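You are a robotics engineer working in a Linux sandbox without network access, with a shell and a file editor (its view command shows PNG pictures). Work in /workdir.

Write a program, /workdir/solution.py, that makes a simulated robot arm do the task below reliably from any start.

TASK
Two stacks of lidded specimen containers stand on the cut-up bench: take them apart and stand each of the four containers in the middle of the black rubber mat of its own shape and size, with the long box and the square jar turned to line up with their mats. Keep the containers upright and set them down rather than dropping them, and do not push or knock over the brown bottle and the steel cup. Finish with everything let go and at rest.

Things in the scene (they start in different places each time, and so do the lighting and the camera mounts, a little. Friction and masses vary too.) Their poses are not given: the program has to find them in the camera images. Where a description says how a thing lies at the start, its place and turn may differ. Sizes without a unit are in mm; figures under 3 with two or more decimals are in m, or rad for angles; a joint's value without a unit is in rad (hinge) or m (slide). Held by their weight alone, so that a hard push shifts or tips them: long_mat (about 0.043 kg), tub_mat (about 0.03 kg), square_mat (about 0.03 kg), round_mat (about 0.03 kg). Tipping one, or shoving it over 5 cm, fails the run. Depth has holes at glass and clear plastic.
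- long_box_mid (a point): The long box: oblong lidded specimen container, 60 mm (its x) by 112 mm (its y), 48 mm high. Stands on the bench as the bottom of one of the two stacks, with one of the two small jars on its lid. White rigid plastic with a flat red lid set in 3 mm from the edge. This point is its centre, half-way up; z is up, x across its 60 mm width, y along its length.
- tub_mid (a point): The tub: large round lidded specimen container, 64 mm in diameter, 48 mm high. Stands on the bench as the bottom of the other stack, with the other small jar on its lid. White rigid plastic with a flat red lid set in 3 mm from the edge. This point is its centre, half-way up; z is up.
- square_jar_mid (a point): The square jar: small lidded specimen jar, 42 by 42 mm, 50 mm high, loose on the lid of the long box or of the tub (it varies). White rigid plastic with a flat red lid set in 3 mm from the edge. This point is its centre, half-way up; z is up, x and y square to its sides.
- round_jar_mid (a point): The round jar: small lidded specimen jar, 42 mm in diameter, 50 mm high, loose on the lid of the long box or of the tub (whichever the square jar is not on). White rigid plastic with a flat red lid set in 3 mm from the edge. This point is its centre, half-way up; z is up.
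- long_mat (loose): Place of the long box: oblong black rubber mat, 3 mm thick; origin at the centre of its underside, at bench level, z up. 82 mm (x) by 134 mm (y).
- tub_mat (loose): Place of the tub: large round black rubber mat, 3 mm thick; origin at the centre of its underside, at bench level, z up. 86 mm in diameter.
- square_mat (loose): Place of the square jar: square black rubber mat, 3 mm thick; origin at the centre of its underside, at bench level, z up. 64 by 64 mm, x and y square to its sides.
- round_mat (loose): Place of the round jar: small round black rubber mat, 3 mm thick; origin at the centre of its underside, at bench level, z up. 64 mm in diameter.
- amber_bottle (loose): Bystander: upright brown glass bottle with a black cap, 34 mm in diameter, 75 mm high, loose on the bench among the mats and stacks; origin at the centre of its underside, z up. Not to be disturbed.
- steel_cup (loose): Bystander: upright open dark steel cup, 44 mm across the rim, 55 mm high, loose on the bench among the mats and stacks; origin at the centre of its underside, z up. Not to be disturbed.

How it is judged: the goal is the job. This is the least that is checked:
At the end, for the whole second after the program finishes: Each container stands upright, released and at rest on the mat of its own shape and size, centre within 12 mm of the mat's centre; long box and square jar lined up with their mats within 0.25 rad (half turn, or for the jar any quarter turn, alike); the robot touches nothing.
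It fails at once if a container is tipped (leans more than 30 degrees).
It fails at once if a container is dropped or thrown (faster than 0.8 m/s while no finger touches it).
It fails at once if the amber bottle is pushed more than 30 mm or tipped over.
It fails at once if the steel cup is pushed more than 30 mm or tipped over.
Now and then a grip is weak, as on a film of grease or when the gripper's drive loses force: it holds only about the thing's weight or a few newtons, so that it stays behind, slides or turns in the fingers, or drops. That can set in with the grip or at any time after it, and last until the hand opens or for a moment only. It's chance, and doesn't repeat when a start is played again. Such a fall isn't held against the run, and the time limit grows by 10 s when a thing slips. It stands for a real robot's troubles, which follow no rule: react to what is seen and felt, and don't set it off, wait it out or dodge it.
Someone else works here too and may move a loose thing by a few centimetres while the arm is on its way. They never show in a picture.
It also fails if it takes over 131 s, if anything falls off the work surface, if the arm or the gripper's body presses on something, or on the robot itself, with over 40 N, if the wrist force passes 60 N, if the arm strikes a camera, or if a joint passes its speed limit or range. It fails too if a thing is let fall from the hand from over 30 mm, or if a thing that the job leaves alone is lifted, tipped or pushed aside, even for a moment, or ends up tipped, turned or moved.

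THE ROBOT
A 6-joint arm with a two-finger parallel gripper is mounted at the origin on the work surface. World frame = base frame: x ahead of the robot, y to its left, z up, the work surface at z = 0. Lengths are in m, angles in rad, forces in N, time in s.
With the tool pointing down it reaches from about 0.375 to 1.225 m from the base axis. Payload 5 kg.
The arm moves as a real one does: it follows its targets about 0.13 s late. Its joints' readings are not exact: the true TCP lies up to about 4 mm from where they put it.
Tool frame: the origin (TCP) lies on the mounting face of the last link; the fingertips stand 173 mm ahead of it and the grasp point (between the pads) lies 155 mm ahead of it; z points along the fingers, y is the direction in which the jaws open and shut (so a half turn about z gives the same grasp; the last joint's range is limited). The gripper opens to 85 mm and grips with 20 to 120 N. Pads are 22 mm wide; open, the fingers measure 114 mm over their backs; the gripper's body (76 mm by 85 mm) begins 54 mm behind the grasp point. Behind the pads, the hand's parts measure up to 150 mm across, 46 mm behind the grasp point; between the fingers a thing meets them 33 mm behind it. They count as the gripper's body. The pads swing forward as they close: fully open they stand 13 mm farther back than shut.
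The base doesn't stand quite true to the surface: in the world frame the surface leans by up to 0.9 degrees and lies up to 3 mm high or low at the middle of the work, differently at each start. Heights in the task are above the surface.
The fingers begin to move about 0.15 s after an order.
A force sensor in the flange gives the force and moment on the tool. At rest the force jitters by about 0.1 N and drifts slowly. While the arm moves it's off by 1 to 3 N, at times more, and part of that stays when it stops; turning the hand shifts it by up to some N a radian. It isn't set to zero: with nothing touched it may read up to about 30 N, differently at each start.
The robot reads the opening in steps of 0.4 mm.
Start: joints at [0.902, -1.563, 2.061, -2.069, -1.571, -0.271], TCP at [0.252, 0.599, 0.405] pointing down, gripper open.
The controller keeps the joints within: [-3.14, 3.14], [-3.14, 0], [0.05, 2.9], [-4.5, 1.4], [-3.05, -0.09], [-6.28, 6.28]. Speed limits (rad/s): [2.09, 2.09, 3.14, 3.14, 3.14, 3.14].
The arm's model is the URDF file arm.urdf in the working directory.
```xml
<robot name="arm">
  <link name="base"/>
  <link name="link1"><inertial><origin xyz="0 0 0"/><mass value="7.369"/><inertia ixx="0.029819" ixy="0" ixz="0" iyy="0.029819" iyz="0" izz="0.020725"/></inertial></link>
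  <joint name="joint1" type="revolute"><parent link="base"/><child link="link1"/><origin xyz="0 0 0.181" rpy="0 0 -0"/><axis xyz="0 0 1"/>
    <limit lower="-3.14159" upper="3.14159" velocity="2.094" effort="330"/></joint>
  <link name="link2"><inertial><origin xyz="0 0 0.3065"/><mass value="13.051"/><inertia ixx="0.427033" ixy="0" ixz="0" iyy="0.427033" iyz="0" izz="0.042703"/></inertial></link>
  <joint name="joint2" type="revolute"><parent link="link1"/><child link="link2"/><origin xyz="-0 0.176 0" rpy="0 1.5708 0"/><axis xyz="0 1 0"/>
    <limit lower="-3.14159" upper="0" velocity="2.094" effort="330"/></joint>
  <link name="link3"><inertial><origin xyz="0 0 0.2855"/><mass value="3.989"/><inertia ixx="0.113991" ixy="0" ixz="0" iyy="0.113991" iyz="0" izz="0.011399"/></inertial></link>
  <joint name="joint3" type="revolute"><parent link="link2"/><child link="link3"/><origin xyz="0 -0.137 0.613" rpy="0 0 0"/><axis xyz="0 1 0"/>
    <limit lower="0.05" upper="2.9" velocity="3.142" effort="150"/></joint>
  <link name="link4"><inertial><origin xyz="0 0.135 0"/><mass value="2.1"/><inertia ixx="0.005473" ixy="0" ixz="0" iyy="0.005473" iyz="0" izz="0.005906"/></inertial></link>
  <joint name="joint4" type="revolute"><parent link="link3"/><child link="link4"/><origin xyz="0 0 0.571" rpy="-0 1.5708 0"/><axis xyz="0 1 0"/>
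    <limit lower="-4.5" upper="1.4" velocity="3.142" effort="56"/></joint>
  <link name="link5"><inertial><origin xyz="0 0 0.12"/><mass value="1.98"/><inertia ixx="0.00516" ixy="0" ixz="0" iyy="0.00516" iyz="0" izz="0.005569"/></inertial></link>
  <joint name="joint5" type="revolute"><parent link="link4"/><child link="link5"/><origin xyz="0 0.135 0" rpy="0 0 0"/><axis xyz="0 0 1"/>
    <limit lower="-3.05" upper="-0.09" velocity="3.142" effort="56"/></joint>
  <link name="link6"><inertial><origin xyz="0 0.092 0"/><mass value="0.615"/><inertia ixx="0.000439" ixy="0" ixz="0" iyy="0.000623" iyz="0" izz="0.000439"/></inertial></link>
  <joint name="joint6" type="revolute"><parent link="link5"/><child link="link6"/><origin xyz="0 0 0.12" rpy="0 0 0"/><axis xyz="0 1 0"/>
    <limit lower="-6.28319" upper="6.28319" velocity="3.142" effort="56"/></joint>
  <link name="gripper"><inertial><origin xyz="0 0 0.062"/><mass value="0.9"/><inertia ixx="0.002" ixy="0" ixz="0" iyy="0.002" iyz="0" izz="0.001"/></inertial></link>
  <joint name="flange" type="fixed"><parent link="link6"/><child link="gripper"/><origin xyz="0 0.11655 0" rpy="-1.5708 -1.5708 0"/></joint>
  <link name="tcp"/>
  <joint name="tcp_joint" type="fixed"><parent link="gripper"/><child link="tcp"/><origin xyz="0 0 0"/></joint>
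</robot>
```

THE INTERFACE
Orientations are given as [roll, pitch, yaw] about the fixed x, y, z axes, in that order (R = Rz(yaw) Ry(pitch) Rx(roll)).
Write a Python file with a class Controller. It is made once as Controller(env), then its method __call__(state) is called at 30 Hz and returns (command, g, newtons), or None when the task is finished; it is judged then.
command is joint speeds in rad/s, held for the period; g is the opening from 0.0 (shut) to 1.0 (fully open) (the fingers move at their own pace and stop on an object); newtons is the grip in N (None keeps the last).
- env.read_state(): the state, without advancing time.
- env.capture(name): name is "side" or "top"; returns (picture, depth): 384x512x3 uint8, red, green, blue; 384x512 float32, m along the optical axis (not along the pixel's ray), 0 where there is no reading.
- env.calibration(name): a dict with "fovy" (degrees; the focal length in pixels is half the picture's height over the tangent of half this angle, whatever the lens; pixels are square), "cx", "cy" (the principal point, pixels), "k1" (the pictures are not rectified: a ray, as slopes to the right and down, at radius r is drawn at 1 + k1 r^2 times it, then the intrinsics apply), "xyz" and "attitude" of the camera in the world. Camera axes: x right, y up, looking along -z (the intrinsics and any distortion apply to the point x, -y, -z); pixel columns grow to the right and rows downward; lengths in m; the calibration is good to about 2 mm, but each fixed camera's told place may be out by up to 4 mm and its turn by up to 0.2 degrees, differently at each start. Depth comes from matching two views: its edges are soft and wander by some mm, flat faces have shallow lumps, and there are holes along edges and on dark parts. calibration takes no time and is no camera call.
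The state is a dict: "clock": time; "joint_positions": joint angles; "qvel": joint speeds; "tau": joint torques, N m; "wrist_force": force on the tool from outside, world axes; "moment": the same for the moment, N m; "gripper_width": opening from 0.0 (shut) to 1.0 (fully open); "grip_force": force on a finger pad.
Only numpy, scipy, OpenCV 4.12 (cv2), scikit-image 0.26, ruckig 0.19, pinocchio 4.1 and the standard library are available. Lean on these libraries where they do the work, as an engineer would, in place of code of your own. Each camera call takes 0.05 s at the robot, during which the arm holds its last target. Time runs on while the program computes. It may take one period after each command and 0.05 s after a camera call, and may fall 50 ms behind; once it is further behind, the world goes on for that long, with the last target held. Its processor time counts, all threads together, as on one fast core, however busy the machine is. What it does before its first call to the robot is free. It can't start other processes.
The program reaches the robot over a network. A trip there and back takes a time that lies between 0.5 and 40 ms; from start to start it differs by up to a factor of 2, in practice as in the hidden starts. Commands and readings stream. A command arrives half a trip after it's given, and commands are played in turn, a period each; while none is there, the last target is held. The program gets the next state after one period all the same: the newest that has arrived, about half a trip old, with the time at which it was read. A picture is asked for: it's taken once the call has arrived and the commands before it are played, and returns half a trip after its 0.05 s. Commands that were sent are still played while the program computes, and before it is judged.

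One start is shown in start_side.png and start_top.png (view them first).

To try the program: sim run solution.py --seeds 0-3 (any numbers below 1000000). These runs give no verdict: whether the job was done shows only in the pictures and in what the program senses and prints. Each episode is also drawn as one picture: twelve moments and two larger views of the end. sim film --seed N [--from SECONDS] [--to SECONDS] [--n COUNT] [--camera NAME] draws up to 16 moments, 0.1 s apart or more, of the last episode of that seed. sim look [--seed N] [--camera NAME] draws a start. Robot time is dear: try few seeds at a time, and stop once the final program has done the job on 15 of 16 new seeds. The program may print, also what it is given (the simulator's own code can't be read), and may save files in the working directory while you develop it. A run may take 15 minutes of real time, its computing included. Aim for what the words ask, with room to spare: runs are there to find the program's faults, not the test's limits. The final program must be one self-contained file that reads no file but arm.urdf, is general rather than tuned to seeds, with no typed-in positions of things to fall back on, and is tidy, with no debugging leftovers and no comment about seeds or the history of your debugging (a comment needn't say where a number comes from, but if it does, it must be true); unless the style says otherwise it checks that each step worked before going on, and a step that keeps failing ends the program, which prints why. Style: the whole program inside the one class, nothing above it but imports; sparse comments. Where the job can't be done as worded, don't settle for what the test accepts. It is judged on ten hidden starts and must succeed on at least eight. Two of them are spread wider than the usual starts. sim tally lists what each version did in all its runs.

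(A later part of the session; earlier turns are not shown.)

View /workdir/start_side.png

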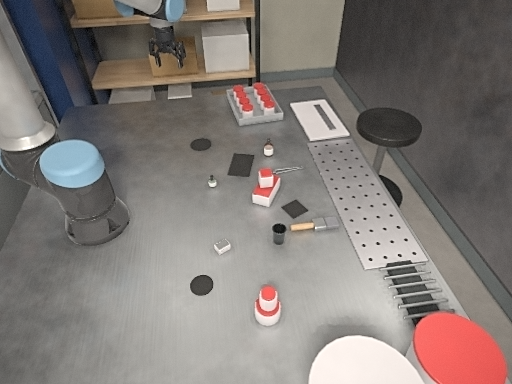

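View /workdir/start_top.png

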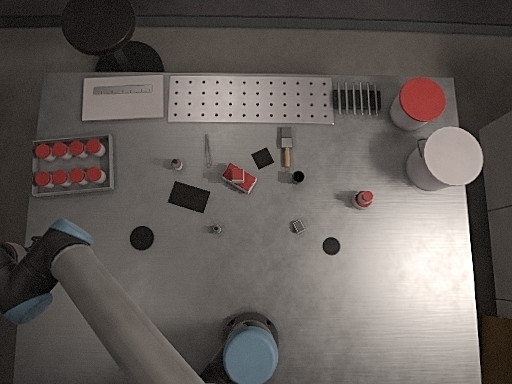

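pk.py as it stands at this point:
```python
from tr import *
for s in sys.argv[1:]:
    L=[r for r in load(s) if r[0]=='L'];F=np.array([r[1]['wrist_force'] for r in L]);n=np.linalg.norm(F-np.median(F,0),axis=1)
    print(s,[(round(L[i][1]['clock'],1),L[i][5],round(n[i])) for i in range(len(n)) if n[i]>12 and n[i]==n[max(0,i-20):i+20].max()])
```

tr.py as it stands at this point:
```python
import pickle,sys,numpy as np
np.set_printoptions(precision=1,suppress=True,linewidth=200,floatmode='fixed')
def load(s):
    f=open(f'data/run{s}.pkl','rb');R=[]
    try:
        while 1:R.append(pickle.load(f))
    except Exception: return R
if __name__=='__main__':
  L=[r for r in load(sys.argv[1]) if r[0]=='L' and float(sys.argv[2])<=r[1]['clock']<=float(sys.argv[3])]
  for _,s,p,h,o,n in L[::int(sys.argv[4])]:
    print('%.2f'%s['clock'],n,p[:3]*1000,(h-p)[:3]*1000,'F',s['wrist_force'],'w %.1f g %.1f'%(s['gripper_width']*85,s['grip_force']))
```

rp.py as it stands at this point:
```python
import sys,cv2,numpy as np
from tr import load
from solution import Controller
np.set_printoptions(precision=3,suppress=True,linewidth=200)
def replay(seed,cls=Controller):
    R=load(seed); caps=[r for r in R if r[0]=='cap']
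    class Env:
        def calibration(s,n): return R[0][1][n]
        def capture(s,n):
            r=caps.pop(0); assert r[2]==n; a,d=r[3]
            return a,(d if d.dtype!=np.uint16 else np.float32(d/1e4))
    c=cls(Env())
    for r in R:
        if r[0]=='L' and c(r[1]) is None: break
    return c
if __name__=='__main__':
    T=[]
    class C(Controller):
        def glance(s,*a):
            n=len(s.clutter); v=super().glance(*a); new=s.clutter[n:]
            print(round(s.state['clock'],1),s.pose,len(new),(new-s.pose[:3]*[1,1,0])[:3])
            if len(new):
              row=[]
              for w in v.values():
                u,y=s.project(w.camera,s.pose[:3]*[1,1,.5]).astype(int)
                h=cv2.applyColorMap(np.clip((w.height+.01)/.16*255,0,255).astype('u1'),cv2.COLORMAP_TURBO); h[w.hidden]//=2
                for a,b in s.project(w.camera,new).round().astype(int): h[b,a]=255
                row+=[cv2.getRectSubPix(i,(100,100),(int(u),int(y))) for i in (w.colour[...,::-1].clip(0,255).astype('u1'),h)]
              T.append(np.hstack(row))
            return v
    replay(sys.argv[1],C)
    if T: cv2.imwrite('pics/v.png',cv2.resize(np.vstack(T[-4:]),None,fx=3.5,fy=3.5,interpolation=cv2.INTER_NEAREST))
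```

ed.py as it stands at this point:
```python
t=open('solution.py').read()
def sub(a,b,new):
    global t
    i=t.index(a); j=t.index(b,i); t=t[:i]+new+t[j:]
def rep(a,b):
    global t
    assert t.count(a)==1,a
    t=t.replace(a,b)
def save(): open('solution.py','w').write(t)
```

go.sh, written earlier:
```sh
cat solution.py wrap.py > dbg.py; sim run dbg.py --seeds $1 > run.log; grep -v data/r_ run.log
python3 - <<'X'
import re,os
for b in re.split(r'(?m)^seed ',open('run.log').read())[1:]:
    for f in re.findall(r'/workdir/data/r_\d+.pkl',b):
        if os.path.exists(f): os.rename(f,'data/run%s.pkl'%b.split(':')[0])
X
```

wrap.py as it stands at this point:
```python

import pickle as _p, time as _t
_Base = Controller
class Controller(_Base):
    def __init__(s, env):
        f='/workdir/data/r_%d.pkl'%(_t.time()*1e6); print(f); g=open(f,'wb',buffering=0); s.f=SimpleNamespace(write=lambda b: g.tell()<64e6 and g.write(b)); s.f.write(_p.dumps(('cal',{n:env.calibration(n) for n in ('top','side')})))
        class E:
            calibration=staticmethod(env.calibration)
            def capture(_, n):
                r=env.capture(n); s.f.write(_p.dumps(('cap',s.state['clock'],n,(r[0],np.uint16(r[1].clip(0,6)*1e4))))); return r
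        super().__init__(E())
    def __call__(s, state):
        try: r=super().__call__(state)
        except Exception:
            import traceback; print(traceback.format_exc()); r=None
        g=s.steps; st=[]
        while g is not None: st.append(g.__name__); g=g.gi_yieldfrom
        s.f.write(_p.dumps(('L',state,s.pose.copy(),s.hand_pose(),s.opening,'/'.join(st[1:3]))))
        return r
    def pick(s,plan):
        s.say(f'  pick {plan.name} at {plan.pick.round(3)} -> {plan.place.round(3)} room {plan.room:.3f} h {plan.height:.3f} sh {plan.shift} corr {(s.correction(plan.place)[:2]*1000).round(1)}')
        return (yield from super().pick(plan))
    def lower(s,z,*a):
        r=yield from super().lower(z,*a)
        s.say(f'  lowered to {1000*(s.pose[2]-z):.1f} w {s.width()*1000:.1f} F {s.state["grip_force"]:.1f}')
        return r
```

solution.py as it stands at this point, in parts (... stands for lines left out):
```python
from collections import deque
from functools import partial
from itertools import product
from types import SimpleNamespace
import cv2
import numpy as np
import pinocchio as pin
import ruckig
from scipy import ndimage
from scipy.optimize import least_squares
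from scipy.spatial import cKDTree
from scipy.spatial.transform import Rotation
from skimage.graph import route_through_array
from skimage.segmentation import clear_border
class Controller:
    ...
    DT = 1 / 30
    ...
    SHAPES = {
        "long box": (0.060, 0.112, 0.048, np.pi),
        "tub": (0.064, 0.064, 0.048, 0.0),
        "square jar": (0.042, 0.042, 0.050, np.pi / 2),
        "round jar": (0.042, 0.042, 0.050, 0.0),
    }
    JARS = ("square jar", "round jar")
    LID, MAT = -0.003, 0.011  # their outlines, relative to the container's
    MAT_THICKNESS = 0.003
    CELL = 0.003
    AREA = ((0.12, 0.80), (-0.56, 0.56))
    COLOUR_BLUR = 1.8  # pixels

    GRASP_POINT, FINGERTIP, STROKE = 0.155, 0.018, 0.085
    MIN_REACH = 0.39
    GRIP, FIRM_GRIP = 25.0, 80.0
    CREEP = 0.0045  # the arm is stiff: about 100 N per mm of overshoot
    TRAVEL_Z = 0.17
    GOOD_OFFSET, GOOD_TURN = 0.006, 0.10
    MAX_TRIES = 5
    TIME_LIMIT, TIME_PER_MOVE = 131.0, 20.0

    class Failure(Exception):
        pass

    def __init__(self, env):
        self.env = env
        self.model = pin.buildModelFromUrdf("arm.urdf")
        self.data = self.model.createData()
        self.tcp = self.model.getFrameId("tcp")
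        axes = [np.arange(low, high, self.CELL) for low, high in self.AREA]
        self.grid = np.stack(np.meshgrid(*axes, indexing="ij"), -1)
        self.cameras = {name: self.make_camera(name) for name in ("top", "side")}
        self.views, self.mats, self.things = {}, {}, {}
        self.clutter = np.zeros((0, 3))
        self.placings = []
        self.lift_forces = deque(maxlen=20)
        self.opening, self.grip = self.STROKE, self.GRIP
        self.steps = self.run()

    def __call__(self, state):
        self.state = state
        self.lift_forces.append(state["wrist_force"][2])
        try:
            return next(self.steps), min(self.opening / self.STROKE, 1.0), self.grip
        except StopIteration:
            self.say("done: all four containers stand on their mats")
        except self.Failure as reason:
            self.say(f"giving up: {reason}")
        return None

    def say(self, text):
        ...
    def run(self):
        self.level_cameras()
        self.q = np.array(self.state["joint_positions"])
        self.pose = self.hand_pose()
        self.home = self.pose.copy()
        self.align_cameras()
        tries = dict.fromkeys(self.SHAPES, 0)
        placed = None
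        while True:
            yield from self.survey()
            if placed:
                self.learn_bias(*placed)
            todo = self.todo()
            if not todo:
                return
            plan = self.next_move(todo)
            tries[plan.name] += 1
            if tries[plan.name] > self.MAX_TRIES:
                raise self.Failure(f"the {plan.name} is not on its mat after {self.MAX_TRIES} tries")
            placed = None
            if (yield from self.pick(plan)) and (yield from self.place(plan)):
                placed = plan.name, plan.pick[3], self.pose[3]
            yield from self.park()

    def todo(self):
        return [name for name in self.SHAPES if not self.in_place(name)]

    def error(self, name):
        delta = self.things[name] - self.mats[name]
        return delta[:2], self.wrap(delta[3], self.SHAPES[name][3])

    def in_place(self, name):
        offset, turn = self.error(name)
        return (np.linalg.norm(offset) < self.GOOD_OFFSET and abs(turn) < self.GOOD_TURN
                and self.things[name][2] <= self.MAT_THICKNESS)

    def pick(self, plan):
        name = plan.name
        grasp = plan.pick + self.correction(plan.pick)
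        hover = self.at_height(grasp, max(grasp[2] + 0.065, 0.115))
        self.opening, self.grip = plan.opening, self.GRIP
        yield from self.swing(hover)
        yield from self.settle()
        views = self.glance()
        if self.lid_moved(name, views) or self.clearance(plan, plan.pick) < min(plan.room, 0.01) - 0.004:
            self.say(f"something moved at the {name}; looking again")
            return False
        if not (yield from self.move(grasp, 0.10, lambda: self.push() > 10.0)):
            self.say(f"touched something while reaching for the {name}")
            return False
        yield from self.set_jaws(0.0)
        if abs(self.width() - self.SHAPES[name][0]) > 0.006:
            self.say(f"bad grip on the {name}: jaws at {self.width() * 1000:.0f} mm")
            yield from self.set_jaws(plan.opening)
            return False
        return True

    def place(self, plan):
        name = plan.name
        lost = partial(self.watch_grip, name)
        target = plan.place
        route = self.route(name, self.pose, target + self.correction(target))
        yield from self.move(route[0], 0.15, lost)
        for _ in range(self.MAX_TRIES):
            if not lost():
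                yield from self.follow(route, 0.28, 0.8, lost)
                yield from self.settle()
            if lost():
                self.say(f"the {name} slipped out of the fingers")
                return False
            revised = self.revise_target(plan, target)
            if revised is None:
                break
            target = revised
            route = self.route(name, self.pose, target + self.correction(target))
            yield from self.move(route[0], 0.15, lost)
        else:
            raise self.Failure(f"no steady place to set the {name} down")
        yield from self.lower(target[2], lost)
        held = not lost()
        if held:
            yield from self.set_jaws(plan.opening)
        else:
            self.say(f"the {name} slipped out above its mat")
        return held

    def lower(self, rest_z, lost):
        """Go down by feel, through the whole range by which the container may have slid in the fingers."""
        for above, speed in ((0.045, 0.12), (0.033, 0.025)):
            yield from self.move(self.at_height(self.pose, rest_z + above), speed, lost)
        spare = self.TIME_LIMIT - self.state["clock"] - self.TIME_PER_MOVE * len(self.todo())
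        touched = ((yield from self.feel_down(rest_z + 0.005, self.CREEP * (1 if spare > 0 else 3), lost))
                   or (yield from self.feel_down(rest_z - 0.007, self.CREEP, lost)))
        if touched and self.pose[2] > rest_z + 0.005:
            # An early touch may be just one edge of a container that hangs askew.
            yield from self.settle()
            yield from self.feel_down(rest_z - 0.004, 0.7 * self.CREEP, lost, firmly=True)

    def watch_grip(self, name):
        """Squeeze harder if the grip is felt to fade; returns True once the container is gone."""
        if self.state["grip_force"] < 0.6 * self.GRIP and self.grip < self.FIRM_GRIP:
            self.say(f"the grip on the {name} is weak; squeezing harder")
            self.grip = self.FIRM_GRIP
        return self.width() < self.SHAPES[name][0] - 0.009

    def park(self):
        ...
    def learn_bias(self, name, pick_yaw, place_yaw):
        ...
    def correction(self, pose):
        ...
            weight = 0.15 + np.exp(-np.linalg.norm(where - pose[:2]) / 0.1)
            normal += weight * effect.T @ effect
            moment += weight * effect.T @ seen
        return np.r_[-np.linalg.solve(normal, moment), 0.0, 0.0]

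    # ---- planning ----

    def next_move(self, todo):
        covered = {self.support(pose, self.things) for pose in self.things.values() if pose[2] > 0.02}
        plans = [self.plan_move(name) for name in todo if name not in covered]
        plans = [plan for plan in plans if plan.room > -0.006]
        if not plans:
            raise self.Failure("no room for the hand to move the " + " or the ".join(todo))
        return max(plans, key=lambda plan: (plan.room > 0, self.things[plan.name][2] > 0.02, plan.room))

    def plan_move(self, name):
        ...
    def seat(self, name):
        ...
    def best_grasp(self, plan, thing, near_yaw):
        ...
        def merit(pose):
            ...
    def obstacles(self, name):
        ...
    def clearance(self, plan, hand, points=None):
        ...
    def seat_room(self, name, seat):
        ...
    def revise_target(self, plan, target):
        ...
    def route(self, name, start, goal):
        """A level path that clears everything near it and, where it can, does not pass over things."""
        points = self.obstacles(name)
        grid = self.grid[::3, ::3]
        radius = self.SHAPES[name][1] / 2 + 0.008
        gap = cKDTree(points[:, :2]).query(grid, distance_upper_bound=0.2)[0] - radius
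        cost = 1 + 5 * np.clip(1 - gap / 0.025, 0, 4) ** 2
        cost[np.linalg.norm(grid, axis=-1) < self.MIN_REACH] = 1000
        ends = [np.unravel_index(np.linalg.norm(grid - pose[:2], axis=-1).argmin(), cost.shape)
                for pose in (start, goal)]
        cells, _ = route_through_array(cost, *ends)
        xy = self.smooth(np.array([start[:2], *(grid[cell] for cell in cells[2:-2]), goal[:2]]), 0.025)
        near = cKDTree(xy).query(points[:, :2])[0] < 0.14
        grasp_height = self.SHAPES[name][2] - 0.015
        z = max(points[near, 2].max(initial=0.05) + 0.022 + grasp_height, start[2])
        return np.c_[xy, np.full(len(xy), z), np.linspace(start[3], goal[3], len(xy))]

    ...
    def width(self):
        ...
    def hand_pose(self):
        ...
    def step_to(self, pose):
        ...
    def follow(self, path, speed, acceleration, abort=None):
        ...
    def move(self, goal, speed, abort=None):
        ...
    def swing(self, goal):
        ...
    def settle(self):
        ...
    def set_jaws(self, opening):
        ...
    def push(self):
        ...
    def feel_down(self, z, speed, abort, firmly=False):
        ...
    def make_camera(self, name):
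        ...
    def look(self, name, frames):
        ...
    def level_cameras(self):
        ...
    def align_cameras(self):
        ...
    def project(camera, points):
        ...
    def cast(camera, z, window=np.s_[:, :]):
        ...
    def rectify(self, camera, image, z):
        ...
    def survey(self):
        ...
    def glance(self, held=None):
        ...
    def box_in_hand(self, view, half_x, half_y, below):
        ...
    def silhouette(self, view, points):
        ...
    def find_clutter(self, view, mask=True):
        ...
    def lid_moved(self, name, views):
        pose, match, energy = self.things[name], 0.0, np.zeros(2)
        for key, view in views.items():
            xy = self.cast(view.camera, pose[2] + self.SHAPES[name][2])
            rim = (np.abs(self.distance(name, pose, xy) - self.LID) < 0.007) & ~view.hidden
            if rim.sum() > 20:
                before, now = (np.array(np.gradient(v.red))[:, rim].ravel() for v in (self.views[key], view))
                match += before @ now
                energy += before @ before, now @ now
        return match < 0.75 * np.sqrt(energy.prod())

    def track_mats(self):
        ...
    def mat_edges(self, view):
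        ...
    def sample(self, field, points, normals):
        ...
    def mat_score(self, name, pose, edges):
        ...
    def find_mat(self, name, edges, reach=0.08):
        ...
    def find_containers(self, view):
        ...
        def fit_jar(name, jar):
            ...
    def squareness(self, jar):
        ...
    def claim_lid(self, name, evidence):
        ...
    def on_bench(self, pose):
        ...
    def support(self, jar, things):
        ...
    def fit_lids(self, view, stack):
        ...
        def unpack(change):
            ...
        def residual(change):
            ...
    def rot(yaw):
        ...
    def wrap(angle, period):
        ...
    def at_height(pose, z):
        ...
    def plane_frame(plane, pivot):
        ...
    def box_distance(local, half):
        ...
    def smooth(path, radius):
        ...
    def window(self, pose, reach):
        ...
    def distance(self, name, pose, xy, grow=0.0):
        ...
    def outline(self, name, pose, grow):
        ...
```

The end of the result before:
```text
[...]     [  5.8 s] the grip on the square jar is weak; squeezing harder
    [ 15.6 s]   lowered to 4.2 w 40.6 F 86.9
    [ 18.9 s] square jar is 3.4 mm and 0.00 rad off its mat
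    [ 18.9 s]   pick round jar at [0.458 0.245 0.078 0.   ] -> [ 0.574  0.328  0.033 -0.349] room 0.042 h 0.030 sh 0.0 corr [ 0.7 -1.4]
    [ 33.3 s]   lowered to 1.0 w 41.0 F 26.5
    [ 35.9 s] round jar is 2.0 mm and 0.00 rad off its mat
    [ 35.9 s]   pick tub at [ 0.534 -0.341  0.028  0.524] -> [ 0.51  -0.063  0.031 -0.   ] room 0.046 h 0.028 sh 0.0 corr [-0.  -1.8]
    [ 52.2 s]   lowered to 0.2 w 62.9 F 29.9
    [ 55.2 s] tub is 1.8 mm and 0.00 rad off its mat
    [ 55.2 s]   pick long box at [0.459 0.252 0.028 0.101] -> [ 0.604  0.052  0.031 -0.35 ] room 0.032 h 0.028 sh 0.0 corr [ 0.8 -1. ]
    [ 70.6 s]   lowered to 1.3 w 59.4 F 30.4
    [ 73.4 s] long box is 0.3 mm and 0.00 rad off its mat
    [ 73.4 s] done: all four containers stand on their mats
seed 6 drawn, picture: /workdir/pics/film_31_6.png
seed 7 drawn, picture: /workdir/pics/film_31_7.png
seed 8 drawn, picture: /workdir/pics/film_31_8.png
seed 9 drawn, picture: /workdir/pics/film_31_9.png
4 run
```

```bash
cd /workdir; export OMP_NUM_THREADS=1; python3 pk.py 6 7 8 9; python3 tr.py 8 58.9 59.8 2
cat > t4.py <<'E'
from rp import *
import copy
def ncc(s,name,pose,old,views):
    m=0;e=np.zeros(2);N=[]
    for key,view in views.items():
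        xy=s.cast(view.camera,pose[2]+s.SHAPES[name][2])
        rim=(np.abs(s.distance(name,pose,xy)-s.LID)<.007)&~view.hidden;N.append(int(rim.sum()))
        if rim.sum()>20:
            b,n=(np.array(np.gradient(v))[:,rim].ravel() for v in (old[key],view.red)); m+=b@n;e+=b@b,n@n
    return m/np.sqrt(e.prod()+1e-9),N
class C(Controller):
    def say(s,t):pass
    def lid_moved(s,name,views):
        p=s.things[name];out=[]
        for d in ([.015,0],[-.015,0],[0,.015],[0,-.015]):
            old={}
            for k,v in s.views.items():
                sh=s.project(v.camera,p[:3]+[*d,.05])-s.project(v.camera,p[:3]+[0,0,.05])
                old[k]=cv2.warpAffine(v.red,np.c_[np.eye(2),sh],(512,384))
            out.append(ncc(s,name,p+[*d,0,0],old,views)[0])
        print(name,p[:2],'same %.2f %s'%ncc(s,name,p,{k:v.red for k,v in s.views.items()},views),np.array(out))
        return False
for k in (6,7,8,9): replay(k,C)
E
python3 t4.py
```

```text
6 [(63.9, 'pick/pick', 21), (75.3, 'place/set_jaws', 22)]
7 [(16.8, 'place/set_jaws', 18), (35.9, 'place/set_jaws', 17), (55.6, 'place/set_jaws', 37), (62.1, 'pick/pick', 26), (73.3, 'place/set_jaws', 19)]
8 [(16.6, 'place/set_jaws', 17), (35.3, 'place/set_jaws', 13), (52.5, 'place/set_jaws', 16), (80.1, 'place/set_jaws', 38), (87.4, 'pick/pick', 21)]
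9 [(15.6, 'place/set_jaws', 13), (33.3, 'place/set_jaws', 14), (40.4, 'pick/pick', 24), (52.2, 'place/set_jaws', 21), (58.9, 'pick/pick', 13), (70.6, 'place/set_jaws', 16)]
58.91 pick/pick [460.5 326.1  28.0] [0.1 0.1 0.1] F [ 4.5 -0.2  3.4] w 59.4 g 28.4
58.98 pick/pick [460.5 326.1  28.0] [0.1 0.0 0.1] F [ 4.3 -0.5  6.8] w 59.4 g 28.9
59.04 pick/pick [460.5 326.1  28.0] [0.1 0.0 0.1] F [ 4.0 -0.1  6.6] w 59.4 g 28.9
59.11 place/move [460.5 326.1  28.5] [ 0.1  0.0 -0.4] F [ 4.1 -0.2  6.6] w 59.4 g 28.9
59.17 place/move [460.5 326.1  31.9] [ 0.1  0.0 -3.8] F [4.5 0.1 4.0] w 59.7 g 8.6
59.24 place/move [460.5 326.1  39.5] [ -0.1  -0.0 -10.6] F [ 4.2 -0.2  3.2] w 59.7 g 7.4
59.31 place/move [460.5 326.1  49.2] [ -0.2  -0.1 -17.5] F [ 4.2 -0.9  3.2] w 59.7 g 6.7
59.38 place/move [460.5 326.1  59.2] [ -0.2  -0.1 -21.5] F [ 4.1 -0.9  4.1] w 59.7 g 5.4
59.44 place/move [460.5 326.1  69.2] [ -0.2  -0.1 -23.3] F [ 3.6 -1.0  3.7] w 59.7 g 4.0
59.51 place/move [460.5 326.1  79.2] [ -0.1  -0.0 -24.0] F [ 2.7 -0.2  4.1] w 59.4 g 6.2
59.58 place/move [460.5 326.1  89.3] [  0.0   0.0 -24.2] F [5.7 1.7 4.5] w 53.0 g 8.2
59.64 place/move [460.5 326.1  95.5] [  0.1   0.1 -20.5] F [4.0 0.5 4.4] w 43.1 g 0.0
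59.71 park/move [460.5 326.1  95.7] [  0.2   0.1 -11.1] F [4.6 0.6 5.6] w 32.9 g 0.0
59.77 park/move [460.5 326.1  97.3] [ 0.4  0.2 -6.2] F [3.7 0.5 6.6] w 22.3 g 0.0
round jar [0.555 0.286] same 1.00 [0, 34] [0.544 0.491 0.000 0.665]
square jar [ 0.446 -0.315] same 0.99 [0, 95] [0.414 0.344 0.000 0.155]
long box [0.556 0.285] same 1.00 [0, 125] [0.672 0.662 0.910 0.898]
tub [ 0.444 -0.312] same 0.99 [0, 188] [0.541 0.508 0.553 0.593]
square jar [0.341 0.261] same 1.00 [0, 35] [0.718 0.650 0.000 0.668]
round jar [ 0.602 -0.328] same 0.99 [0, 60] [0.538 0.433 0.000 0.271]
long box [ 0.602 -0.327] same 0.98 [0, 305] [0.550 0.489 0.808 0.806]
tub [0.336 0.264] same 1.00 [52, 95] [0.795 0.763 0.833 0.809]
square jar [0.641 0.044] same 0.99 [0, 40] [0.000 0.624 0.000 0.589]
round jar [0.457 0.321] same 1.00 [0, 33] [0.529 0.459 0.000 0.663]
square jar [0.599 0.312] same 1.00 [0, 25] [0.000 0.643 0.747 0.810]
long box [0.460 0.321] same 0.98 [96, 103] [0.812 0.799 0.808 0.811]
long box [0.460 0.321] same 1.00 [73, 102] [0.814 0.826 0.811 0.832]
tub [0.646 0.047] same 1.00 [0, 117] [0.726 0.718 0.797 0.771]
square jar [ 0.534 -0.341] same 1.00 [0, 100] [0.542 0.496 0.000 0.371]
round jar [0.458 0.245] same 0.99 [0, 34] [0.522 0.404 0.000 0.533]
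tub [ 0.534 -0.341] same 1.00 [0, 136] [0.602 0.684 0.601 0.608]
long box [0.459 0.252] same 0.99 [61, 133] [0.667 0.596 0.820 0.853]
```

```bash
cd /workdir; python3 tr.py 9 5.5 6.4 2; python3 tr.py 8 96 98.9 6; python3 - <<'E'
from ed import *
sub("    def watch_grip(","    def park(",'''    def lost(self, name):
        return self.width() < self.SHAPES[name][0] - 0.009

''')
rep("partial(self.watch_grip","partial(self.lost")
rep("    GRIP, FIRM_GRIP = 25.0, 80.0\n","    GRIP = 22.0  # light, so that a container gives in the fingers on a hard contact\n")
rep("1.0), self.grip","1.0), self.GRIP")
rep("self.opening, self.grip = self.STROKE, self.GRIP","self.opening = self.STROKE")
rep("self.opening, self.grip = plan.opening, self.GRIP","self.opening = plan.opening")
rep("grasp[2] + 0.065, 0.115","grasp[2] + 0.08, 0.115")
rep("rim.sum() > 20","rim.sum() > 10")
rep("match < 0.75 *","match < 0.94 *")
sub("        views = self.glance()\n        if self.lid_moved","            self.say(f\"something moved",'''        if self.disturbed(plan):
''')
rep("    def place(",'''    def disturbed(self, plan):
        """Whether anything has moved since the survey. An alarm already checked on is not raised again."""
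        views = self.glance()
        if self.alarm is not None and np.linalg.norm(self.alarm - plan.pick[:3]) < 0.003:
            return False
        if self.lid_moved(plan.name, views) or self.clearance(plan, plan.pick) < min(plan.room, 0.01) - 0.004:
            self.alarm = plan.pick[:3]
            return True
        return False

    def place(''')
rep("        self.placings = []\n","        self.placings = []\n        self.alarm = None\n")
rep("(0.12, 0.80)","(0.12, 0.86)")
rep("        cost[np.linalg.norm(grid","        cost += np.pad(np.zeros(np.subtract(cost.shape, 20)), 10, constant_values=30)  # stay well in view\n        cost[np.linalg.norm(grid")
rep("GOOD_OFFSET, GOOD_TURN = 0.006, 0.10","GOOD_OFFSET, GOOD_TURN = 0.006, 0.12")
sub("    def todo(","    def error(",'''    def todo(self):
        return [name for name in self.SHAPES if self.misplacement(name) > 1]

''')
sub("    def in_place(","    def pick(",'''    def misplacement(self, name):
        """The container's error as a multiple of what is good enough."""
        if self.things[name][2] > self.MAT_THICKNESS:
            return np.inf
        offset, turn = self.error(name)
        return max(np.linalg.norm(offset) / self.GOOD_OFFSET, abs(turn) / self.GOOD_TURN)

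''')
rep('''    def next_move(self, todo):
''','''    def next_move(self, todo):
        """Jars come off the stacks first; tight spots and small corrections wait until last."""
''')
rep("(plan.room > 0, self.things[plan.name][2] > 0.02, plan.room))","(self.misplacement(plan.name) > 2, plan.room > 0,\n                                            self.things[plan.name][2] > 0.02, plan.room))")
rep('''            placed = None
            if (yield''','''            if self.state["clock"] > self.deadline - self.SHORTEST_MOVE:
                raise self.Failure("no time left to move the " + " and the ".join(todo))
            placed = None
            if (yield''')
rep("TIME_LIMIT, TIME_PER_MOVE = 131.0, 20.0","TIME_LIMIT, TIME_PER_SLIP = 131.0, 10.0\n    USUAL_MOVE, SHORTEST_MOVE = 20.0, 13.0")
rep("self.TIME_LIMIT - self.state[\"clock\"] - self.TIME_PER_MOVE","self.deadline - self.state[\"clock\"] - self.USUAL_MOVE")
rep("        self.alarm = None\n","        self.alarm = None\n        self.deadline = self.TIME_LIMIT\n")
sub("    def place(","    def lower(",'''    def place(self, plan):
        lost = partial(self.lost, plan.name)
        target = plan.place
        for _ in range(self.MAX_TRIES):
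            route = self.route(plan.name, self.pose, target + self.correction(target))
            if (yield from self.move(route[0], 0.15, lost)):
                yield from self.follow(route, 0.28, 0.8, lost)
            yield from self.settle()
            revised = None if lost() else self.revise_target(plan, target)
            if revised is None:
                break
            target = revised
        else:
            raise self.Failure(f"no steady place to set the {plan.name} down")
        yield from self.lower(target[2], lost)
        if lost():
            self.say(f"the {plan.name} slipped out of the fingers")
            self.deadline += self.TIME_PER_SLIP
            return False
        yield from self.set_jaws(plan.opening)
        return True

''')
save()
E
cp wrap.py wrap0.py; cat >> wrap.py <<'E'
    dropped=()
    def follow(s,path,speed,acc,abort=None):
        inj=speed==0.28 and abort.args[0] not in s.dropped
        g=super().follow(path,speed,acc,abort)
        while True:
            try: v=next(g)
            except StopIteration as e: return e.value
            if inj and np.linalg.norm(s.pose[:2]-path[len(path)//2,:2])<.02:
                s.dropped+=(abort.args[0],); s.say(f'  INJECT at {s.pose.round(3)}'); s.opening=s.width()+.003; s.tt=s.state['clock']; inj=False
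            if speed==0.28 and s.opening and s.state['clock']>s.tt+.25: s.opening=0
            yield v
E
bash go.sh 10-12; cp wrap.py wrap_inj.py; cp wrap0.py wrap.py
```

```text
5.53 place/move [ 534.4 -341.1   78.1] [ 0.1 -0.1  0.1] F [-2.9 -1.5 -2.2] w 41.3 g 26.3
5.59 place/move [ 534.4 -341.1   79.7] [ 0.1 -0.1 -1.5] F [-2.7 -2.0 -3.0] w 41.3 g 26.4
5.66 place/move [ 534.4 -341.1   85.1] [-0.0  0.0 -6.8] F [-3.1 -1.6 -5.8] w 41.3 g 26.1
5.72 place/move [ 534.4 -341.1   93.2] [ -0.2   0.2 -13.4] F [-2.3 -2.3 -6.3] w 41.3 g 26.1
5.79 place/move [ 534.4 -341.1  101.1] [ -0.2   0.3 -17.1] F [-2.5 -1.4 -6.7] w 41.3 g 26.0
5.86 place/move [ 534.4 -341.1  105.9] [ -0.1   0.2 -15.3] F [-2.7 -1.2 -6.0] w 41.7 g 8.7
5.92 place/move [ 534.4 -341.1  107.0] [-0.0  0.0 -9.5] F [-3.1 -1.3 -4.6] w 40.6 g 85.2
5.99 place/follow [ 534.4 -341.1  107.0] [ 0.1 -0.1 -4.3] F [-2.3 -0.8 -4.4] w 40.6 g 85.2
6.06 place/follow [ 533.7 -341.2  107.0] [ 0.8 -0.1 -1.7] F [-2.6 -1.4 -4.9] w 40.6 g 85.2
6.12 place/follow [ 531.5 -341.4  107.0] [ 2.8  0.1 -0.6] F [-2.5 -1.7 -5.0] w 40.6 g 85.2
6.19 place/follow [ 527.6 -341.7  107.0] [ 6.0  0.4 -0.2] F [-2.2 -0.9 -5.7] w 40.6 g 85.2
6.26 place/follow [ 521.9 -342.1  107.0] [ 9.8  0.8 -0.1] F [-1.8 -1.1 -5.5] w 40.6 g 85.2
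6.33 place/follow [ 514.4 -342.6  107.0] [13.9  1.0 -0.1] F [-2.3 -1.2 -5.3] w 40.6 g 85.2
6.39 place/follow [ 505.5 -343.1  107.0] [17.7  1.1 -0.1] F [-2.8 -1.3 -6.2] w 40.6 g 85.2
96.03 place/lower [ 637.6 -123.6   41.8] [-0.1  0.0  0.6] F [-1.5  1.4  3.1] w 63.2 g 19.9
96.22 place/lower [ 637.6 -123.6   40.9] [-0.1  0.1  0.6] F [-1.4  1.1  3.1] w 63.2 g 19.9
96.42 place/lower [ 637.6 -123.6   40.0] [-0.1  0.1  0.6] F [-1.3  1.2  3.2] w 63.2 g 19.9
96.62 place/lower [ 637.6 -123.6   39.1] [-0.1  0.0  0.6] F [-1.5  1.3  3.4] w 63.2 g 19.9
96.83 place/lower [ 637.6 -123.6   38.2] [-0.1  0.1  0.6] F [-1.1  1.2  3.5] w 63.2 g 19.9
97.03 place/lower [ 637.6 -123.6   37.3] [-0.1  0.0  0.6] F [-1.2  1.2  3.6] w 63.2 g 19.9
97.22 place/lower [ 637.6 -123.6   36.4] [-0.1  0.1  0.6] F [-1.0  1.2  3.6] w 63.2 g 19.9
97.42 place/lower [ 637.6 -123.6   35.5] [-0.1  0.0  0.6] F [-1.5  1.4  3.4] w 63.2 g 19.9
97.62 place/lower [ 637.6 -123.6   34.6] [-0.1  0.0  0.6] F [-1.2  1.3  3.3] w 63.2 g 19.9
97.83 place/lower [ 637.6 -123.6   33.7] [-0.1  0.0  0.6] F [-1.4  1.6  3.6] w 63.2 g 19.9
98.03 place/lower [ 637.6 -123.6   32.8] [-0.1  0.1  0.6] F [-1.1  1.5  3.4] w 63.2 g 19.9
98.22 place/lower [ 637.6 -123.6   31.9] [-0.1  0.1  0.6] F [-1.1  1.5  3.2] w 63.2 g 19.9
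98.42 place/lower [ 637.6 -123.6   31.0] [-0.1  0.0  0.6] F [-1.4  1.0  3.7] w 63.2 g 19.9
98.62 place/set_jaws [ 637.6 -123.6   31.5] [-0.1  0.1 -0.7] F [-2.7  2.5  7.1] w 63.2 g 20.3
98.83 place/set_jaws [ 637.6 -123.6   31.5] [-0.1  0.0 -0.2] F [-1.3  1.5  5.1] w 67.8 g 0.0
seed 10: ran (77.93 s, 2.86 s of it while the program computed)
  peaks (forces smoothed over 0.04 s; joint_speed as a share of its limit): {'wrist_N': 17.34, 'joint_speed': 0.76}
  printed:
    [  0.0 s]   pick square jar at [ 0.655 -0.249  0.078 -0.524] -> [ 0.37  -0.347  0.033  0.571] room 0.111 h 0.030 sh 0.0 corr [-0. -0.]
    [  6.8 s]   INJECT at [ 0.506 -0.246  0.107 -0.023]
    [  7.9 s]   lowered to 74.0 w 0.0 F 0.0
    [  7.9 s] the square jar slipped out of the fingers
    [ 10.7 s]   pick round jar at [0.653 0.061 0.078 0.   ] -> [0.442 0.049 0.033 0.   ] room 0.045 h 0.030 sh 0.0 corr [-0. -0.]
    [ 15.9 s]   INJECT at [0.557 0.061 0.134 0.   ]
    [ 16.9 s]   lowered to 100.8 w 0.0 F 0.0
    [ 16.9 s] the round jar slipped out of the fingers
    [ 18.9 s]   pick square jar at [ 0.487 -0.274  0.03  -0.628] -> [ 0.37  -0.347  0.033  0.573] room 0.088 h 0.030 sh 0.0 corr [-0. -0.]
    [ 34.6 s]   lowered to 0.7 w 41.7 F 25.6
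    [ 38.1 s] square jar is 4.5 mm and 0.01 rad off its mat
    [ 38.1 s]   pick tub at [ 0.656 -0.244  0.028  0.   ] -> [0.353 0.363 0.031 0.   ] room 0.052 h 0.028 sh 0.0 corr [ 2.1 -0.1]
    [ 45.1 s]   INJECT at [0.459 0.002 0.132 0.   ]
    [ 46.2 s]   lowered to 100.9 w 0.0 F 0.0
    [ 46.2 s] the tub slipped out of the fingers
    [ 48.0 s]   pick tub at [ 0.418 -0.02   0.028  0.   ] -> [ 0.353  0.363  0.031 -0.   ] room 0.053 h 0.028 sh 0.0 corr [ 2.1 -0.1]
    [ 64.4 s]   lowered to -0.1 w 63.2 F 25.2
    [ 66.8 s] tub is 2.1 mm and 0.00 rad off its mat
    [ 66.8 s]   pick long box at [ 0.652  0.063  0.028 -0.057] -> [ 0.578  0.32   0.031 -0.131] room 0.041 h 0.028 sh 0.0 corr [1.3 0.2]
    [ 72.6 s]   INJECT at [ 0.631  0.184  0.128 -0.09 ]
    [ 73.6 s]   lowered to 97.2 w 0.0 F 0.0
    [ 73.6 s] the long box slipped out of the fingers
    [ 76.6 s] giving up: cannot find the long box standing upright
seed 11: ran (13.19 s, 1.22 s of it while the program computed)
  peaks (forces smoothed over 0.04 s; joint_speed as a share of its limit): {'wrist_N': 3.76, 'joint_speed': 0.7}
  printed:
    [  0.1 s]   pick square jar at [ 0.491 -0.059  0.078 -0.314] -> [ 0.336 -0.345  0.033  0.083] room 0.120 h 0.030 sh 0.0 corr [-0. -0.]
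    [  6.6 s]   INJECT at [ 0.468 -0.211  0.107 -0.131]
    [  7.7 s]   lowered to 74.0 w 0.0 F 0.0
    [  7.7 s] the square jar slipped out of the fingers
    [ 11.9 s] giving up: cannot find both jars standing upright
seed 12: ran (12.18 s, 1.12 s of it while the program computed)
  peaks (forces smoothed over 0.04 s; joint_speed as a share of its limit): {'wrist_N': 3.83, 'joint_speed': 0.6}
  printed:
    [  0.0 s]   pick round jar at [0.53  0.234 0.078 0.   ] -> [ 0.682 -0.086  0.033 -0.   ] room 0.050 h 0.030 sh 0.0 corr [-0. -0.]
    [  6.3 s]   INJECT at [ 0.647  0.119  0.132 -0.   ]
    [  7.3 s]   lowered to 98.7 w 0.0 F 0.0
    [  7.3 s] the round jar slipped out of the fingers
    [ 10.9 s] giving up: cannot find both jars standing upright
seed 10 drawn, picture: /workdir/pics/film_34_10.png
seed 11 drawn, picture: /workdir/pics/film_34_11.png
seed 12 drawn, picture: /workdir/pics/film_34_12.png
3 run
```

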